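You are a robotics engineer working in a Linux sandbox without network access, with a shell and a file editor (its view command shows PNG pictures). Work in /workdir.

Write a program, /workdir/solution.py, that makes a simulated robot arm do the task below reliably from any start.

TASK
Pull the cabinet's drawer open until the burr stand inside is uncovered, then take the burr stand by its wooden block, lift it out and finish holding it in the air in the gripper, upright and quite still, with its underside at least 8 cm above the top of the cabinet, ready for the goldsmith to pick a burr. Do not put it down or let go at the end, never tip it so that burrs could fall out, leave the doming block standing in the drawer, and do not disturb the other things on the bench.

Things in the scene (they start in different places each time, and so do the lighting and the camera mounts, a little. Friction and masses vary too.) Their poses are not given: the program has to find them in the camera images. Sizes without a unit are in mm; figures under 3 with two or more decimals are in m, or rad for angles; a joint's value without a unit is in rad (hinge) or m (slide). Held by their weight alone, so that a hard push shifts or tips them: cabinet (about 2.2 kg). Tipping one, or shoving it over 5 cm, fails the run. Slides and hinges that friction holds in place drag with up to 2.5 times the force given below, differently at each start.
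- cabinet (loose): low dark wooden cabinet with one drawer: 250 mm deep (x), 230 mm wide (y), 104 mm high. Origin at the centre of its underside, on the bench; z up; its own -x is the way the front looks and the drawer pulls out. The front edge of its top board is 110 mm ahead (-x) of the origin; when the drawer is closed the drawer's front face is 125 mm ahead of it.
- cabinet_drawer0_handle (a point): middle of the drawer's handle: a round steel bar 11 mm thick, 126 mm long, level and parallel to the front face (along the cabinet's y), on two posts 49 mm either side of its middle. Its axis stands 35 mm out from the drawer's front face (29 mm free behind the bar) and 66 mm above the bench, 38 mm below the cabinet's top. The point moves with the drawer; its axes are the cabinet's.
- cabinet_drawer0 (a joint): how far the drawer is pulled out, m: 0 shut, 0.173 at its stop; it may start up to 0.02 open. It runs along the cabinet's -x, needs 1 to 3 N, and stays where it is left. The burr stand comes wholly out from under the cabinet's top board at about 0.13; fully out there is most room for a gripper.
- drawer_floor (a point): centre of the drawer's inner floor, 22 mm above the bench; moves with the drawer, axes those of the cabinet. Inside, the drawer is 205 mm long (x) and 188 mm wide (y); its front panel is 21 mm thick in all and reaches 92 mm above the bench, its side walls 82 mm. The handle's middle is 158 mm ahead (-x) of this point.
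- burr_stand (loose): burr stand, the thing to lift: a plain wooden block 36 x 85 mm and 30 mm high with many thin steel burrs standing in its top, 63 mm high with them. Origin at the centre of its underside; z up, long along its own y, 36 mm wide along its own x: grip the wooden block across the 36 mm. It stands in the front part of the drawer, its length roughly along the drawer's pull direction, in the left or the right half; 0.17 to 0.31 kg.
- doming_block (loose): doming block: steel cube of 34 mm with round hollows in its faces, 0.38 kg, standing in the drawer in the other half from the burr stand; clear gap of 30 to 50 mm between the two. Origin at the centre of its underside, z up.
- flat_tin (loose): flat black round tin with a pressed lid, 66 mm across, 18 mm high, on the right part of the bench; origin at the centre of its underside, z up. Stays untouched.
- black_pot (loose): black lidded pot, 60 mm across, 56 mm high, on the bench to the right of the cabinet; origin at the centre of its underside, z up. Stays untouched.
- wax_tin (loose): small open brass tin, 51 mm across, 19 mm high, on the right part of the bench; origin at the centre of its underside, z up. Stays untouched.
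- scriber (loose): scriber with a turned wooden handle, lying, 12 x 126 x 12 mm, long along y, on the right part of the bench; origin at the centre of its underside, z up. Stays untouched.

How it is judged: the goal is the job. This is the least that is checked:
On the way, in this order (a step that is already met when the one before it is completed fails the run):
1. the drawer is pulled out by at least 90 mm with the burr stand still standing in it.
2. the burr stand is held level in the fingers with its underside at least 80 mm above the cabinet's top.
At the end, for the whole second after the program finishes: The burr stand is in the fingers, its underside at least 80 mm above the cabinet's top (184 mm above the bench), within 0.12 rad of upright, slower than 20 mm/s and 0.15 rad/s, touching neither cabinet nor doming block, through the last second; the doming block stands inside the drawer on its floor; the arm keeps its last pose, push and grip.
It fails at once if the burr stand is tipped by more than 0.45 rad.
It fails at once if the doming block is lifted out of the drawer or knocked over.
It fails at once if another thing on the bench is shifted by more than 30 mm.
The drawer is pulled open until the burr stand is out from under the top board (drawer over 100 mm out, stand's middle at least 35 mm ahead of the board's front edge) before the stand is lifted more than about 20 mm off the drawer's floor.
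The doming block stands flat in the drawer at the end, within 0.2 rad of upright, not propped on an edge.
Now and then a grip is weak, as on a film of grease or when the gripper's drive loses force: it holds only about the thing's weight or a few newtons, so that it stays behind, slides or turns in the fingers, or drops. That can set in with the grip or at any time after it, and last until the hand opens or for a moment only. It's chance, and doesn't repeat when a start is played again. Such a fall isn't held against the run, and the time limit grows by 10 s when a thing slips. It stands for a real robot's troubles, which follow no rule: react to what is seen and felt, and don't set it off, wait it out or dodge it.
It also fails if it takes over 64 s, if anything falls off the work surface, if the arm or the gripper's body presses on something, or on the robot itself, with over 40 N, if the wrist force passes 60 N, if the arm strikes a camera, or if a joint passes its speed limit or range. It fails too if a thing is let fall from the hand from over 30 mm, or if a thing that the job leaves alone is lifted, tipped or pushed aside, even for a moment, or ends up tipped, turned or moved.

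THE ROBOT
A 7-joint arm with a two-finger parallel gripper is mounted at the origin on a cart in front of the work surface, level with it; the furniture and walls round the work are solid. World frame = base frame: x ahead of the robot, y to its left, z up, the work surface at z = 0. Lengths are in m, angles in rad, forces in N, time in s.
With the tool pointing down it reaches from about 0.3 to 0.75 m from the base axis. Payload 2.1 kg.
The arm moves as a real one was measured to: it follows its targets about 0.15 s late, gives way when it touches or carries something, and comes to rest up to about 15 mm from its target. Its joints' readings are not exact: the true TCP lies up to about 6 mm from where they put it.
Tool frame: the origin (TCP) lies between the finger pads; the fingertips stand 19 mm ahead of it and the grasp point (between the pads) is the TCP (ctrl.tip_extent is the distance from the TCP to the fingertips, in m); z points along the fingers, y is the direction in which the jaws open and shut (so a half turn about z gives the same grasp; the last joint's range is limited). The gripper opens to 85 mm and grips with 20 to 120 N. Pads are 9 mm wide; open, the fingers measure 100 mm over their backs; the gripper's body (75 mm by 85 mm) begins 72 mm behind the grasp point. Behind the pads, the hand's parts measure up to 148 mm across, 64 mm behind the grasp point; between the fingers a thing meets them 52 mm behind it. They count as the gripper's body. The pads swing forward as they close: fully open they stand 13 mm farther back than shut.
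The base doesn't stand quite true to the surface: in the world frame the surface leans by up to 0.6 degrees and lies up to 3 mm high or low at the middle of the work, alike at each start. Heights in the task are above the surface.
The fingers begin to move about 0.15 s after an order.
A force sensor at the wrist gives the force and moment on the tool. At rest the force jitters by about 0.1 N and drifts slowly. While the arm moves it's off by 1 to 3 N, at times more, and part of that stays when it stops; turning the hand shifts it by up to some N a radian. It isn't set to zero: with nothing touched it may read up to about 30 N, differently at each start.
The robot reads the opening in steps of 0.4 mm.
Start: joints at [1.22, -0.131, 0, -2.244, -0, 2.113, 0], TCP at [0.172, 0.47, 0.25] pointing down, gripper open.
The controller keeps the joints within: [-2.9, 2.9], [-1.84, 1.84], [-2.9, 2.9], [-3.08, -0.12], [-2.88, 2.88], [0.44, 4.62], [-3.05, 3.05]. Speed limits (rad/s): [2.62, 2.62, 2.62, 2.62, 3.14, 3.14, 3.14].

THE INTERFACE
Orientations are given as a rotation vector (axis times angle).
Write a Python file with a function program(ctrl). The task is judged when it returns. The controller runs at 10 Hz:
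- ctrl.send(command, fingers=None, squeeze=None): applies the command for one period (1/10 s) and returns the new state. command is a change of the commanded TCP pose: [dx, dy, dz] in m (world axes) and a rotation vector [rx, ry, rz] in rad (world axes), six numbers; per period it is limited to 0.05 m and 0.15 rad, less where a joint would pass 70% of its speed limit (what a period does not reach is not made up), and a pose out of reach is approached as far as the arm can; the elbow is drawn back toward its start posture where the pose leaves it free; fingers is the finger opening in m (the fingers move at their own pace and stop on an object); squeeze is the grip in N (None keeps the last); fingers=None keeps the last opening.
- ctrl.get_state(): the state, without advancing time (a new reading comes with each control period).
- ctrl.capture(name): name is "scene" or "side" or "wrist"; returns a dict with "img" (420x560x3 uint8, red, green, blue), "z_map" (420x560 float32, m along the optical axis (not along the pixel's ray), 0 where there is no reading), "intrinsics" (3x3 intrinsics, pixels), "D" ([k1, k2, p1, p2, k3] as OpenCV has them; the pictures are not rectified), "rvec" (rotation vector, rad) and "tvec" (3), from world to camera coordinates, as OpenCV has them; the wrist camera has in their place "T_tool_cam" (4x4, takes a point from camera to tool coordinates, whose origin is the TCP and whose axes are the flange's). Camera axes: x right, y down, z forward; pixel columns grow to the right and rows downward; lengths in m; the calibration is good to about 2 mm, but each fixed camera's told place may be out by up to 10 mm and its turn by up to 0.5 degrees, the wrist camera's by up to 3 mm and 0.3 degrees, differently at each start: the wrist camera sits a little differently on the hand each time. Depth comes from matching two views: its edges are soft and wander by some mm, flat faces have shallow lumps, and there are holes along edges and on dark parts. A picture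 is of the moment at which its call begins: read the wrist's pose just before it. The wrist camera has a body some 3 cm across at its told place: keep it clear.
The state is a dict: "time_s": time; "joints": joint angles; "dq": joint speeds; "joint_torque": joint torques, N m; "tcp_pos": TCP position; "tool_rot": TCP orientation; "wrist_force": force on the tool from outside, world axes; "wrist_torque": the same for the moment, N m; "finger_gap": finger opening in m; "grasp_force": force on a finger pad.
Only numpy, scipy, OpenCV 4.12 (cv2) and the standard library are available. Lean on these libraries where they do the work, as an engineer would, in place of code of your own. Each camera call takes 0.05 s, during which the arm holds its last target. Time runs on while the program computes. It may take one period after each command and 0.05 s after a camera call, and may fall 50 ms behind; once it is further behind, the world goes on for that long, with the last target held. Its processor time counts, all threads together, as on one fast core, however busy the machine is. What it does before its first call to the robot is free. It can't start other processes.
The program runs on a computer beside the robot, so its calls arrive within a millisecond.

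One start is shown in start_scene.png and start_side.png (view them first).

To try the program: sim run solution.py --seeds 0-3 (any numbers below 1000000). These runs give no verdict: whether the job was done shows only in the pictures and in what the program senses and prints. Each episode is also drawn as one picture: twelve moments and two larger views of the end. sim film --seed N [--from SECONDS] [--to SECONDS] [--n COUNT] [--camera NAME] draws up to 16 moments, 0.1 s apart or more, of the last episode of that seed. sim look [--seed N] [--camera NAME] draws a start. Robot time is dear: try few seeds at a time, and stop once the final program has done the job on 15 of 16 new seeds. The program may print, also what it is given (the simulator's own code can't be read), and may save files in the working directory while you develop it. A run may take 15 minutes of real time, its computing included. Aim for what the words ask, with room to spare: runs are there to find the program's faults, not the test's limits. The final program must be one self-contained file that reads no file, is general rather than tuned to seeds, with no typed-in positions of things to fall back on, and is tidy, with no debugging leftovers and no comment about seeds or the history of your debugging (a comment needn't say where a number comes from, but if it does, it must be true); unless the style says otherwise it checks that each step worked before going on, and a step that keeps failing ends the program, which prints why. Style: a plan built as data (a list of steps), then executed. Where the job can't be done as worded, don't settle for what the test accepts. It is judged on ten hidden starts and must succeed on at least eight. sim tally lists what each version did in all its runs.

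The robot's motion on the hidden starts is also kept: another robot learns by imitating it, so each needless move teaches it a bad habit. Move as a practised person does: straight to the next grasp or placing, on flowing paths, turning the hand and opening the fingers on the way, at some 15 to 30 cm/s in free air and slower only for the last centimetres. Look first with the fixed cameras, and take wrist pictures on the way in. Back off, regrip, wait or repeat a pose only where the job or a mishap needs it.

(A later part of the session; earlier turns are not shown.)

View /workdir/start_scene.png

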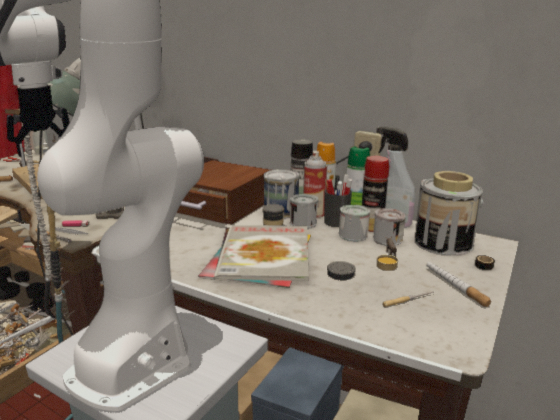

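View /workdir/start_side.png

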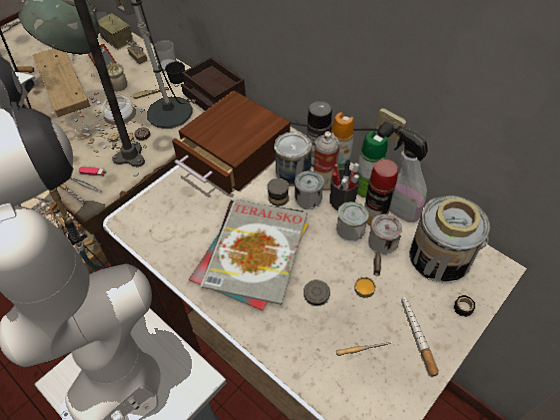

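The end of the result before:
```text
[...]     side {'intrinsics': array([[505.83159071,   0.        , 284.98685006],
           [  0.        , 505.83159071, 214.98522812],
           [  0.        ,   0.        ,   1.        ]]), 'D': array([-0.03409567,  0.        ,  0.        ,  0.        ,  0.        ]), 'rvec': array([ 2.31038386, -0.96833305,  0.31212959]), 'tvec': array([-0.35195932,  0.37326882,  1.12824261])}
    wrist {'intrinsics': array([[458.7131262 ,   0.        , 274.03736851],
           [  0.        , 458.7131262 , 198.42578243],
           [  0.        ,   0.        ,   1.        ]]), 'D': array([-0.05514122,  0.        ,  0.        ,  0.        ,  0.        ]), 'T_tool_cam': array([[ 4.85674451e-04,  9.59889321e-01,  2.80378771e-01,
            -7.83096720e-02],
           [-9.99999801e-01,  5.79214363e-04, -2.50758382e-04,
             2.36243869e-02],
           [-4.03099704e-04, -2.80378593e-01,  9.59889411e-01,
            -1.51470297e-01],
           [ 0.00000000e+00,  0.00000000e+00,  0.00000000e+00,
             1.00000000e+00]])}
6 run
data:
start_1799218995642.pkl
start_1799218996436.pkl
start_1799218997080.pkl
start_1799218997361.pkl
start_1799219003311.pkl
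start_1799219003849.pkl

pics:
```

```bash
cd /workdir; cat > viz.py <<'E'
import pickle,glob,numpy as np,cv2
from scipy.spatial.transform import Rotation as Rot
def cloud(c,s=None):
    h,w=c['z_map'].shape
    u,v=np.meshgrid(np.arange(w),np.arange(h))
    r=cv2.undistortPoints(np.stack([u,v],-1).reshape(-1,1,2).astype(np.float64),c['intrinsics'],c['D']).reshape(h,w,2)
    p=np.dstack([r,np.ones((h,w))])*c['z_map'][...,None]
    if 'rvec' in c:
        R=Rot.from_rotvec(c['rvec']).as_matrix(); return (p-c['tvec'])@R
    T=c['T_tool_cam']; R=Rot.from_rotvec(s['tool_rot']).as_matrix()
    return (p@T[:3,:3].T+T[:3,3])@R.T+s['tcp_pos']
def top(P,c,x0=0.1,x1=1.0,y0=-0.3,y1=0.7,res=0.002,zmax=0.3,zs=0.15):
    m=(c['z_map']>0)&(P[...,2]<zmax)&(P[...,2]>-0.03)
    p=P[m];col=c['img'][m][:,::-1];o=np.argsort(p[:,2]);p=p[o];col=col[o]
    H,W=int((x1-x0)/res),int((y1-y0)/res)
    i=((x1-p[:,0])/res).astype(int);j=((y1-p[:,1])/res).astype(int)
    k=(i>=0)&(i<H)&(j>=0)&(j<W)
    a=np.zeros((H,W,3),np.uint8);b=a.copy()
    a[i[k],j[k]]=col[k]
    b[i[k],j[k]]=cv2.applyColorMap(np.clip(p[k,2]/zs*255,0,255).astype(np.uint8)[:,None],cv2.COLORMAP_TURBO)[:,0]
    return a,b
if __name__=='__main__':
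    rows=[];ims=[]
    for f in sorted(glob.glob('data/start*')):
        d=pickle.load(open(f,'rb'))
        P=cloud(d['side']);a,b=top(P,d['side'],res=0.003)
        P=cloud(d['scene']);a2,b2=top(P,d['scene'],res=0.003)
        rows.append(np.hstack([a,b,a2,b2]))
        ims.append(d['side']['img'][...,::-1])
        print([-Rot.from_rotvec(d[n]['rvec']).as_matrix().T@d[n]['tvec'] for n in('side','scene')])
    cv2.imwrite('pics/top.png',np.vstack(rows[:4]))
    ims[-1]=d['wrist']['img'][...,::-1]
    cv2.imwrite('pics/sides.png',np.vstack([np.hstack(ims[:3]),np.hstack(ims[3:6])]))
E
python3 viz.py
```

View /workdir/pics/top.png

View /workdir/pics/sides.png

```text
[array([-0.02538784, -0.53716016,  1.12052003]), array([-0.48428616, -0.54706139,  0.53980382])]
[array([-0.03155215, -0.53456114,  1.12475027]), array([-0.46046758, -0.5304458 ,  0.53385345])]
[array([-0.04975562, -0.53783717,  1.11804022]), array([-0.47340879, -0.53447059,  0.54427083])]
[array([-0.04936578, -0.53919611,  1.10116849]), array([-0.47836291, -0.54999595,  0.53515479])]
[array([-0.02285729, -0.54517706,  1.11283237]), array([-0.46955369, -0.51980879,  0.53463739])]
[array([-0.04271629, -0.53466619,  1.12548083]), array([-0.46727273, -0.52483614,  0.55910817])]
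```

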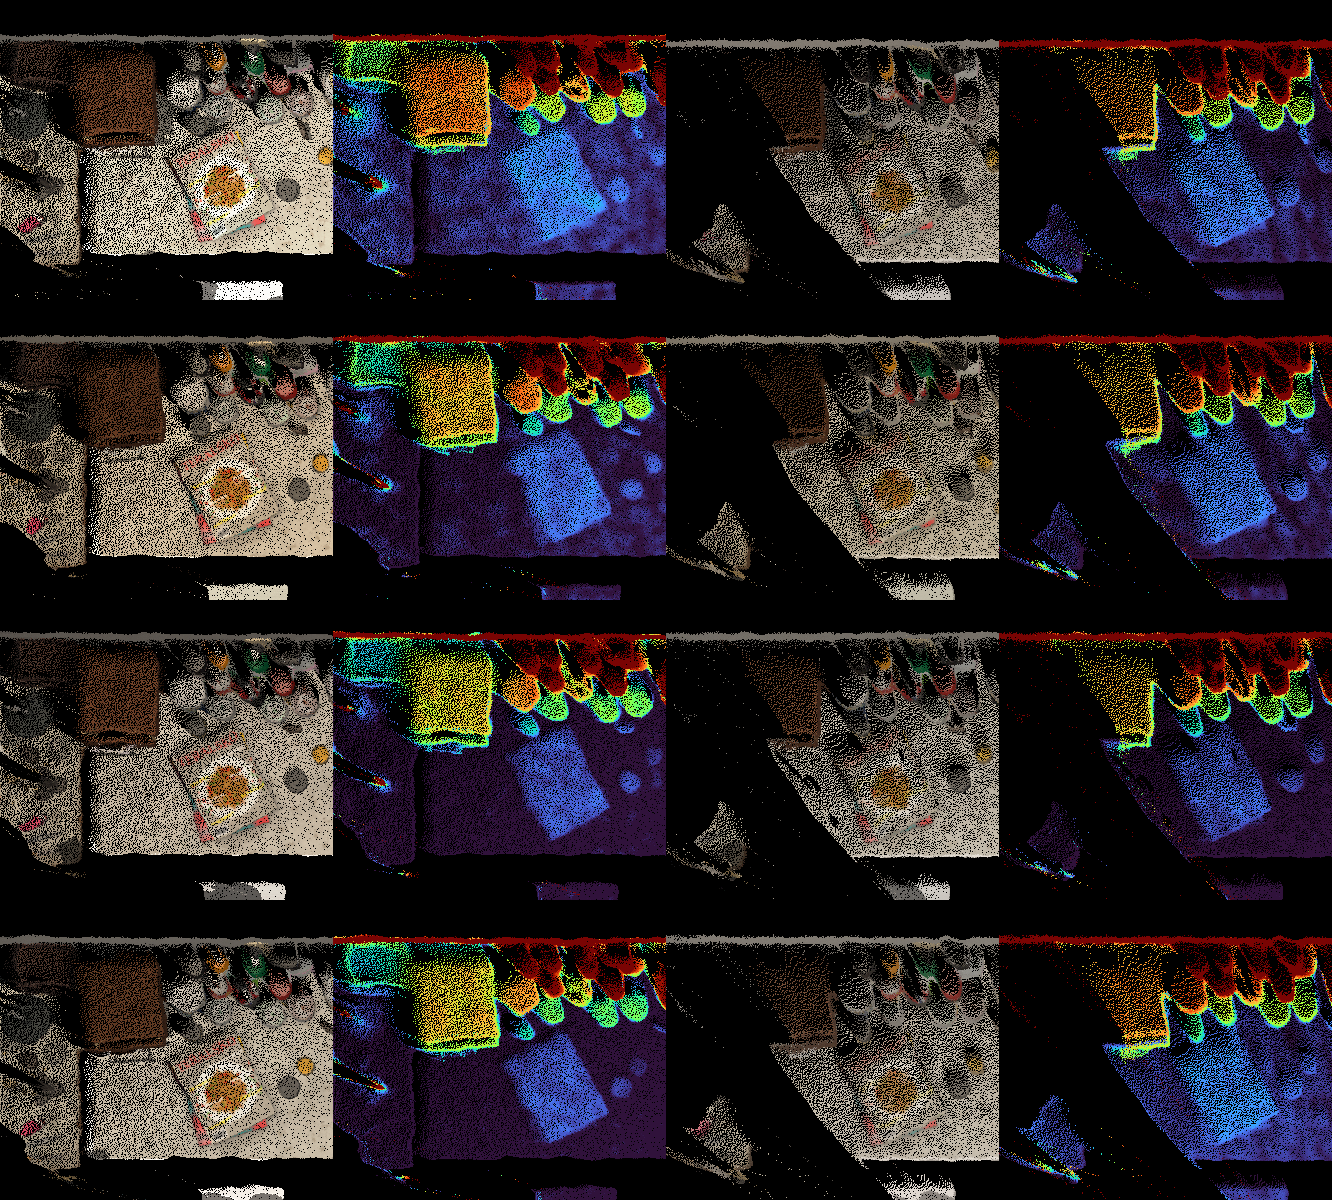

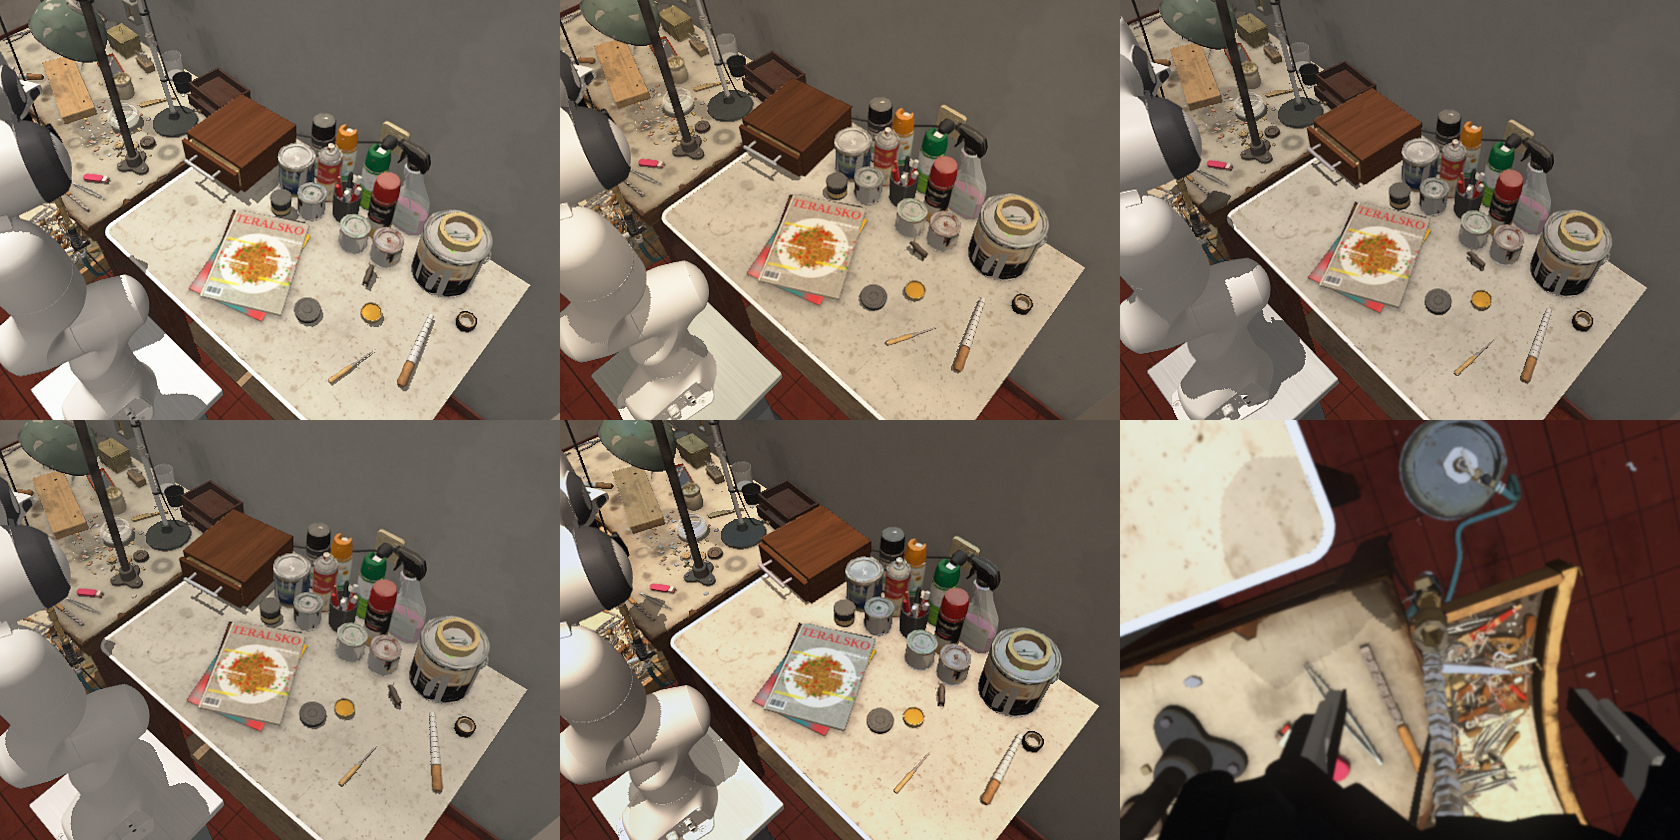

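```bash
cd /workdir; cat > t1.py <<'E'
from viz import *
fs=sorted(glob.glob('data/start*'))
rows=[]
for f in fs:
    d=pickle.load(open(f,'rb'));c=d['side']
    P=cloud(c)
    m=(c['z_map']>0)&(abs(P[...,2])<0.03)&(P[...,0]>.25)&(P[...,0]<.85)&(abs(P[...,1])<.45)
    p=P[m];A=np.c_[p[:,:2]-[.55,.3],np.ones(len(p))];k=np.ones(len(p),bool)
    for t in(.012,.006,.004,.004):
        w=np.linalg.lstsq(A[k],p[k,2],rcond=None)[0];k=abs(A@w-p[:,2])<t
    H=P[...,2]-((P[...,:2]-[.55,.3])@w[:2]+w[2])
    m=((abs(H-.104)<.01)&(c['z_map']>0)).astype(np.uint8)
    m=cv2.morphologyEx(m,cv2.MORPH_OPEN,np.ones((5,5)))
    n,l,st,_=cv2.connectedComponentsWithStats(m)
    i=1+np.argmax(st[1:,4]);r=cv2.minAreaRect(P[l==i][:,:2].astype(np.float32))
    print(w.round(4),sorted(st[1:,4])[-3:],np.round(r[0],3),np.round(r[1],3),round(r[2],1),np.median(H[l==i]),np.median(c['img'][l==i],0))
    im=c['img'][...,::-1].copy();im[l==i,1]=160
    rows.append(cv2.resize(im[60:220,150:330],None,fx=3,fy=3,interpolation=cv2.INTER_NEAREST))
cv2.imwrite('pics/a.png',np.vstack([np.hstack(rows[:3]),np.hstack(rows[3:])]))
d=pickle.load(open(fs[0],'rb'))
o=[]
for n in('side','scene','wrist'):
    o.append(top(cloud(d[n],d['state']),d[n],x0=0,x1=1,y0=0,y1=1,res=.002,zmax=1,zs=.7)[1])
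cv2.imwrite('pics/b.png',cv2.dilate(np.hstack(o),np.ones((2,2))))
E
python3 t1.py
```

View /workdir/pics/a.png

View /workdir/pics/b.png

```text
[0.0041 0.0042 0.0082] [np.int32(488), np.int32(624), np.int32(3407)] [0.708 0.354] [0.228 0.249] 1.6 0.10195906133424085 [118.  69.  41.]
[-0.0006 -0.0025 -0.0001] [np.int32(465), np.int32(508), np.int32(1217)] [0.761 0.334] [0.12  0.225] 4.7 0.10033247233865848 [97. 56. 32.]
[ 0.0049 -0.0075 -0.0069] [np.int32(372), np.int32(452), np.int32(1173)] [0.678 0.294] [0.147 0.154] 84.2 0.09900436657355592 [110.  64.  39.]
[-0.0066  0.0042 -0.0057] [np.int32(162), np.int32(320), np.int32(3210)] [0.695 0.331] [0.232 0.236] 4.4 0.10091660331952096 [98. 59. 35.]
[0.0018 0.0042 0.0089] [np.int32(573), np.int32(1023), np.int32(1643)] [0.746 0.278] [0.286 0.158] 32.1 0.09938451034960928 [116.  65.  36.]
[-0.005   0.0051  0.0006] [np.int32(97), np.int32(375), np.int32(2733)] [0.718 0.332] [0.238 0.236] 78.0 0.09991761347904977 [113.  65.  39.]
```

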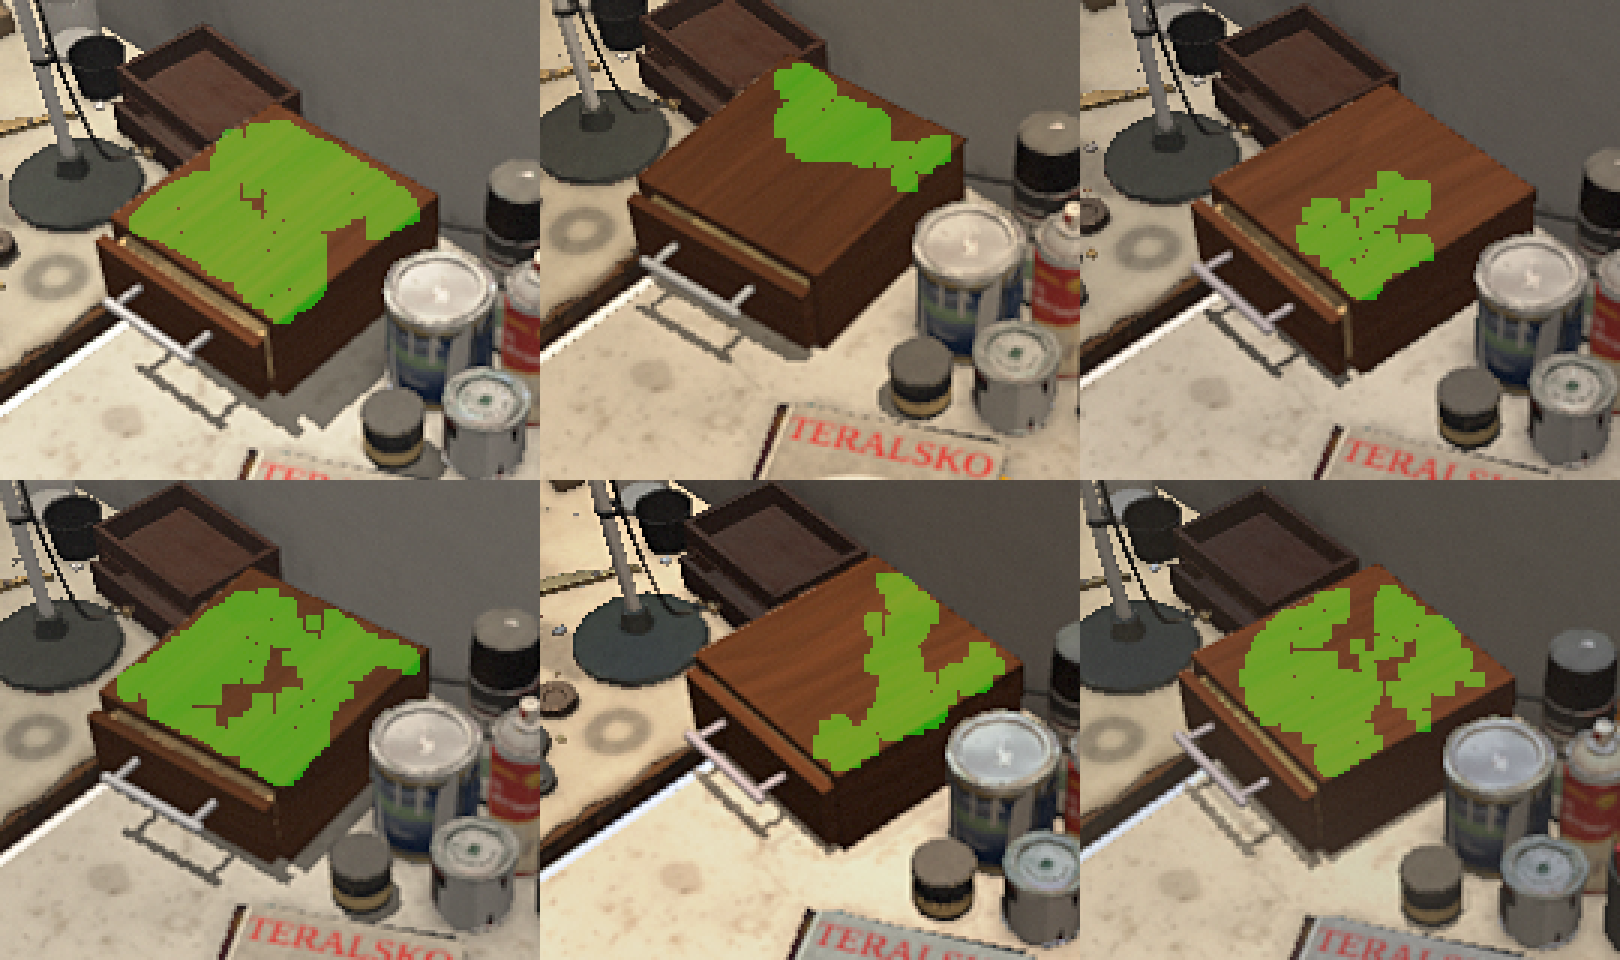

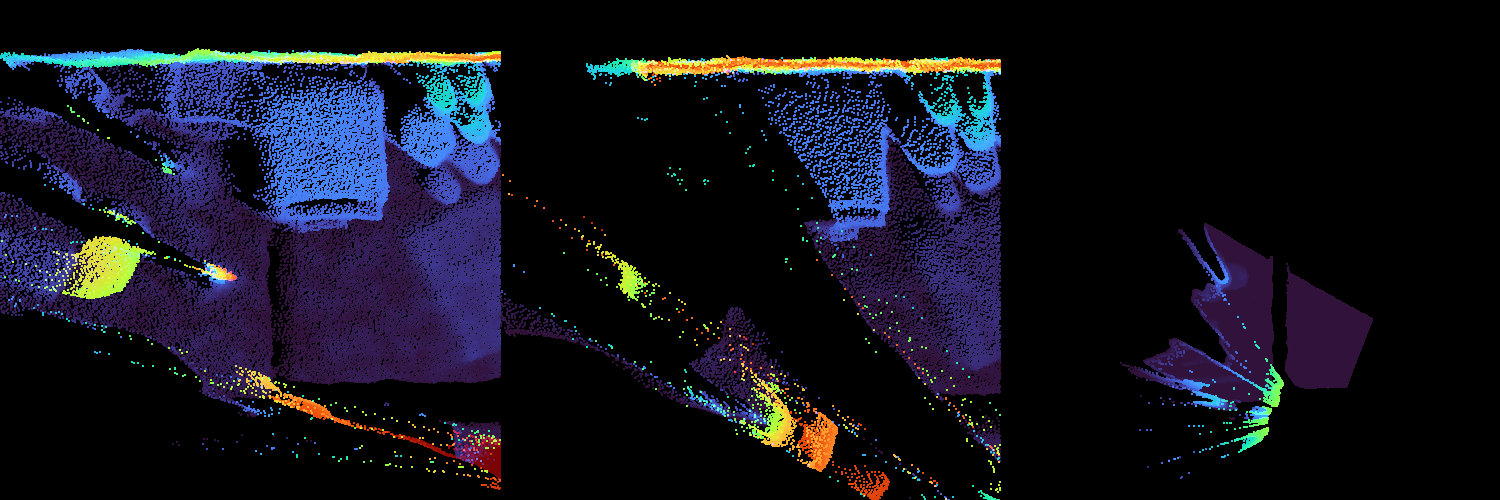

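```bash
cd /workdir; cat > probe.py <<'E'
import pickle, time, numpy as np, cv2
from scipy.spatial.transform import Rotation as Rot
def cloud(c,s=None):
    h,w=c['z_map'].shape
    u,v=np.meshgrid(np.arange(w),np.arange(h))
    r=cv2.undistortPoints(np.stack([u,v],-1).reshape(-1,1,2).astype(np.float64),c['intrinsics'],c['D']).reshape(h,w,2)
    p=np.dstack([r,np.ones((h,w))])*c['z_map'][...,None]
    R=Rot.from_rotvec(c['rvec']).as_matrix(); return (p-c['tvec'])@R
def cab(c):
    P=cloud(c);I=c['img'].astype(float)
    m=(abs(P[...,2]-.104)<.03)&(I[...,0]>1.4*I[...,1])&(I[...,1]>1.3*I[...,2])&(c['z_map']>0)
    m&=I[...,0]>.75*np.median(I[...,0][m])
    m=cv2.morphologyEx(m.astype(np.uint8),cv2.MORPH_OPEN,np.ones((5,5)))
    n,l,st,_=cv2.connectedComponentsWithStats(m);i=1+np.argmax(st[1:,4])
    r=cv2.minAreaRect(P[l==i][:,:2].astype(np.float32));print(r)
    return np.array(r[0]),np.radians((r[2]+45)%90-45)
def down(y): return Rot.from_euler('z',y)*Rot.from_euler('x',np.pi)
def program(ctrl):
    side=ctrl.capture('side');c,yaw=cab(side)
    s=ctrl.get_state();cur=[s['tcp_pos'].copy(),Rot.from_rotvec(s['tool_rot'])]
    log=[];pics=[]
    def go(p,y,n,hold=0,f=None,every=0):
        p0,R0=cur;rv=(down(y)*R0.inv()).as_rotvec()
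        for i in range(1,n+hold+1):
            t=min(1,i/n);u=t*t*(3-2*t)
            q=p0+(p-p0)*u;R=Rot.from_rotvec(rv*u)*R0
            s=ctrl.send(np.r_[q-cur[0],(R*cur[1].inv()).as_rotvec()],fingers=f);cur[:]=q,R
            log.append((q,R.as_rotvec(),s))
            if (every and i%every==0) or i==n+hold: pics.append((s,ctrl.capture('wrist')))
    ex=np.array([np.cos(yaw),np.sin(yaw)])
    h=c-.175*ex
    go(np.r_[h,.19],yaw+np.pi/2,20,5,.04,4)
    go(np.r_[h,.135],yaw+np.pi/2,6,8,.04)
    pickle.dump(dict(log=log,pics=pics,side=side,c=c,yaw=yaw),open('data/probe_%d.pkl'%int(time.time()*1000),'wb'))
E
python3 -c "
from probe import *
import glob
for f in sorted(glob.glob('data/start*')): print(cab(pickle.load(open(f,'rb'))['side']))
"; sim run probe.py --seeds 0-2
cat > t2.py <<'E'
from viz import *
np.set_printoptions(precision=1,suppress=True,linewidth=200)
fs=sorted(glob.glob('data/probe*'));rows=[]
for f in fs:
    d=pickle.load(open(f,'rb'))
    for q,r,s in (d['log'] if f==fs[0] else [d['log'][24],d['log'][-1]]):
        print(round(s['time_s'],2),q*1000,(s['tcp_pos']-q)*1000,(Rot.from_rotvec(s['tool_rot'])*Rot.from_rotvec(r).inv()).as_rotvec()*1000,s['wrist_force'],round(s['finger_gap'],4))
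    rows.append(np.hstack([d['pics'][i][1]['img'][...,::-1] for i in (3,6,7)]))
    if f==fs[0]: rows.append(np.hstack([cv2.applyColorMap(np.clip((cloud(d['pics'][i][1],d['pics'][i][0])[...,2]+.01)/.14*255*(d['pics'][i][1]['z_map']>0),0,255).astype(np.uint8),cv2.COLORMAP_TURBO) for i in (3,6,7)]))
cv2.imwrite('pics/a.png',np.vstack(rows))
E
python3 t2.py
```

View /workdir/pics/a.png

```text
((0.7237385511398315, 0.36933422088623047), (0.25593867897987366, 0.2596192955970764), 2.1032052040100098)
(array([0.72373855, 0.36933422]), np.float64(0.03670785565505372))
((0.7134877443313599, 0.3452015221118927), (0.2513505518436432, 0.2502971589565277), 5.099600791931152)
(array([0.71348774, 0.34520152]), np.float64(0.08900482435650889))
((0.7201013565063477, 0.34832441806793213), (0.24566319584846497, 0.24004153907299042), 87.91059875488281)
(array([0.72010136, 0.34832442]), np.float64(-0.036466931122564016))
((0.7020266652107239, 0.34012481570243835), (0.2465222030878067, 0.24489910900592804), 5.648676872253418)
(array([0.70202667, 0.34012482]), np.float64(0.09858800980207727))
((0.729537844657898, 0.35148918628692627), (0.2600652873516083, 0.2561337947845459), 86.5861587524414)
(array([0.72953784, 0.35148919]), np.float64(-0.05958276991028829))
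((0.7250182628631592, 0.34522128105163574), (0.2541673481464386, 0.2446679323911667), 81.873291015625)
(array([0.72501826, 0.34522128]), np.float64(-0.14183782912874815))
seed 0: ran (6.42 s, 0.78 s of it while the program computed)
  peaks (forces smoothed over 0.04 s; joint_speed as a share of its limit): {'wrist_N': 2.02, 'joint_speed': 0.28}
  printed:
    ((0.6994470953941345, 0.3413577079772949), (0.24778884649276733, 0.2438562661409378), 5.542949199676514)
seed 1: ran (6.01 s, 0.36 s of it while the program computed)
  peaks (forces smoothed over 0.04 s; joint_speed as a share of its limit): {'wrist_N': 2.07, 'joint_speed': 0.28}
  printed:
    ((0.711679995059967, 0.3423532545566559), (0.2520294785499573, 0.24996836483478546), 4.931955814361572)
seed 2: ran (6.75 s, 1.1 s of it while the program computed)
  peaks (forces smoothed over 0.04 s; joint_speed as a share of its limit): {'wrist_N': 1.99, 'joint_speed': 0.26}
  printed:
    ((0.7232736945152283, 0.3644827604293823), (0.2568274438381195, 0.2537301778793335), 1.700923204421997)
seed 0 drawn, picture: /workdir/pics/film_9_0.png
seed 1 drawn, picture: /workdir/pics/film_9_1.png
seed 2 drawn, picture: /workdir/pics/film_9_2.png
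3 run
0.93 [174.1 467.9 249.4] [-2.6  1.   0.4] [-0.   0.  -3.3] [  6.   11.6 -19.5] 0.0854
1.02 [181.5 464.9 248.1] [-9.6  3.9  1.7] [ -0.    0.1 -13.3] [  6.2  12.1 -19.8] 0.0795
1.12 [193.1 460.1 246.2] [-17.8   7.    3.2] [ -0.7   1.1 -29.7] [  4.8  12.3 -19.6] 0.0644
1.23 [208.4 453.9 243.6] [-24.    8.6   4.6] [ -2.6   3.6 -44.2] [  5.3  12.  -19.5] 0.0493
1.38 [226.8 446.3 240.5] [-21.8   5.4   5.1] [ -6.2   9.  -53.6] [  6.4  12.  -20.2] 0.0401
1.48 [248.  437.7 236.9] [-30.9   8.1   7. ] [ -8.1  12.  -65.1] [  4.7  12.1 -19.4] 0.0401
1.57 [271.2 428.2 232.9] [-37.3  10.3   8.1] [ -7.5  13.6 -73.6] [  4.3  12.6 -19.3] 0.0401
1.68 [296.1 418.1 228.7] [-39.5  10.3   8. ] [ -5.5  14.  -81.4] [  4.7  11.7 -19.3] 0.0401
1.82 [322.  407.5 224.4] [-30.8   4.2   5.1] [ -2.1  14.3 -78.4] [  6.5  11.  -19.6] 0.0401
1.93 [348.4 396.7 219.9] [-40.5   8.2   6.6] [ -0.5  12.4 -84.3] [  4.9  12.5 -19.6] 0.0401
2.02 [374.9 385.9 215.4] [-45.3  10.4   8.3] [  1.5   8.6 -86.1] [  4.2  12.7 -19.7] 0.0401
2.12 [400.8 375.3 211. ] [-43.7   8.5   9. ] [  1.    3.5 -87.1] [  3.6  12.1 -19.3] 0.0401
2.27 [425.6 365.2 206.8] [-29.4   0.1   6.4] [ -6.7  -4.2 -73.9] [  5.9  11.2 -19.4] 0.0401
2.38 [448.9 355.7 202.9] [-35.8   3.4   6.7] [-11.2  -6.6 -73.5] [  2.6  11.8 -19.7] 0.0401
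2.48 [470.  347.  199.3] [-37.7   5.2   7.5] [-12.1  -8.9 -69.6] [  2.6  12.5 -19.7] 0.0401
2.58 [488.5 339.5 196.2] [-33.8   2.9   7.5] [-11.7 -10.4 -65.9] [  3.2  11.4 -19.1] 0.0401
2.73 [503.8 333.2 193.6] [-20.   -3.    4.4] [-10.  -11.1 -52.4] [  4.6  11.2 -20.6] 0.0401
2.83 [515.4 328.5 191.7] [-19.9  -1.1   3.3] [ -9.9 -12.2 -47.5] [  2.8  12.  -19.6] 0.0401
2.92 [522.7 325.5 190.4] [-15.7  -0.9   2.8] [ -9.5 -15.8 -38.8] [  3.7  11.8 -19.7] 0.0401
3.02 [525.3 324.5 190. ] [-7.7 -3.6  1.7] [ -9.1 -19.2 -29. ] [  3.3  10.8 -18.9] 0.0401
3.17 [525.3 324.5 190. ] [ 0.5 -5.6 -0.3] [ -8.2 -20.5 -17.8] [  3.1  11.  -20. ] 0.0401
3.27 [525.3 324.5 190. ] [ 0.7 -3.7 -0.7] [ -6.8 -20.1 -13.9] [  2.8  11.7 -19.5] 0.0401
3.38 [525.3 324.5 190. ] [-0.1 -1.6 -0.5] [ -4.7 -19.4 -10.9] [  2.2  11.4 -19.5] 0.0401
3.48 [525.3 324.5 190. ] [-0.3 -0.9 -0.5] [ -2.9 -18.6 -10.3] [  2.5  11.7 -19.3] 0.0401
3.62 [525.3 324.5 190. ] [-0.  -1.2 -0.6] [ -0.7 -17.1 -11.5] [  2.5  11.5 -19.6] 0.0401
3.77 [525.3 324.5 185.9] [-0.1 -1.   3.3] [  1.  -15.8 -11.6] [  2.4  11.5 -19.5] 0.0401
3.88 [525.3 324.5 175.7] [-0.5 -0.7 12.7] [  1.4 -14.1 -11.2] [  2.7  11.5 -18.8] 0.0401
3.98 [525.3 324.5 162.5] [-1.7 -1.2 21.2] [ -2.3  -7.1 -11. ] [  2.6  11.5 -18.4] 0.0401
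4.08 [525.3 324.5 149.3] [-4.2 -2.9 23.4] [-10.9   5.5 -11. ] [  2.8  11.2 -18.4] 0.0401
4.17 [525.3 324.5 139.1] [-4.9 -3.7 18.6] [-16.6  10.8 -10.9] [  2.5  11.  -19.5] 0.0401
4.28 [525.3 324.5 135. ] [-4.6 -3.9  8.4] [-19.8  12.2 -10.5] [  2.8  11.4 -20. ] 0.0401
4.38 [525.3 324.5 135. ] [-3.7 -3.5 -0.6] [-20.5  12.  -10.2] [  2.3  11.9 -20.7] 0.0401
4.47 [525.3 324.5 135. ] [-3.1 -2.9 -2.6] [-18.5  11.1 -10.2] [  2.5  11.9 -19.9] 0.0401
4.58 [525.3 324.5 135. ] [-2.4 -2.4 -2.3] [-15.8   9.8 -10.6] [  2.6  11.6 -19.5] 0.0401
4.67 [525.3 324.5 135. ] [-2.4 -2.1 -2.4] [-14.1  10.2 -10.8] [  2.5  11.5 -19.7] 0.0401
4.78 [525.3 324.5 135. ] [-2.5 -1.8 -2.5] [-12.7  11.  -10.8] [  2.4  11.3 -19.4] 0.0401
4.88 [525.3 324.5 135. ] [-2.7 -1.6 -2.6] [-11.3  11.9 -10.8] [  2.5  11.4 -19.5] 0.0401
4.97 [525.3 324.5 135. ] [-2.8 -1.3 -2.7] [ -9.9  12.6 -10.9] [  2.5  11.4 -19.8] 0.0401
5.08 [525.3 324.5 135. ] [-2.9 -1.1 -2.8] [ -8.6  13.4 -10.9] [  2.6  11.3 -19.6] 0.0401
3.21 [537.3 327.3 190. ] [ 1.2 -0.4 -0.9] [  2.7 -22.6 -11.7] [ 3.5 -9.4 -5.4] 0.0401
4.66 [537.3 327.3 135. ] [-3.2 -0.6 -2.8] [ -5.8  14.8 -11.4] [ 3.2 -9.5 -5.4] 0.0401
3.95 [548.4 359.3 190. ] [ 0.9 -0.6 -0.6] [  3.3 -22.5 -11.9] [ -0.2  -3.7 -16.3] 0.0401
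5.4 [548.4 359.3 135. ] [-3.5 -0.2 -2.8] [ -2.6  16.4 -11.9] [ -0.3  -3.7 -16.6] 0.0401
```

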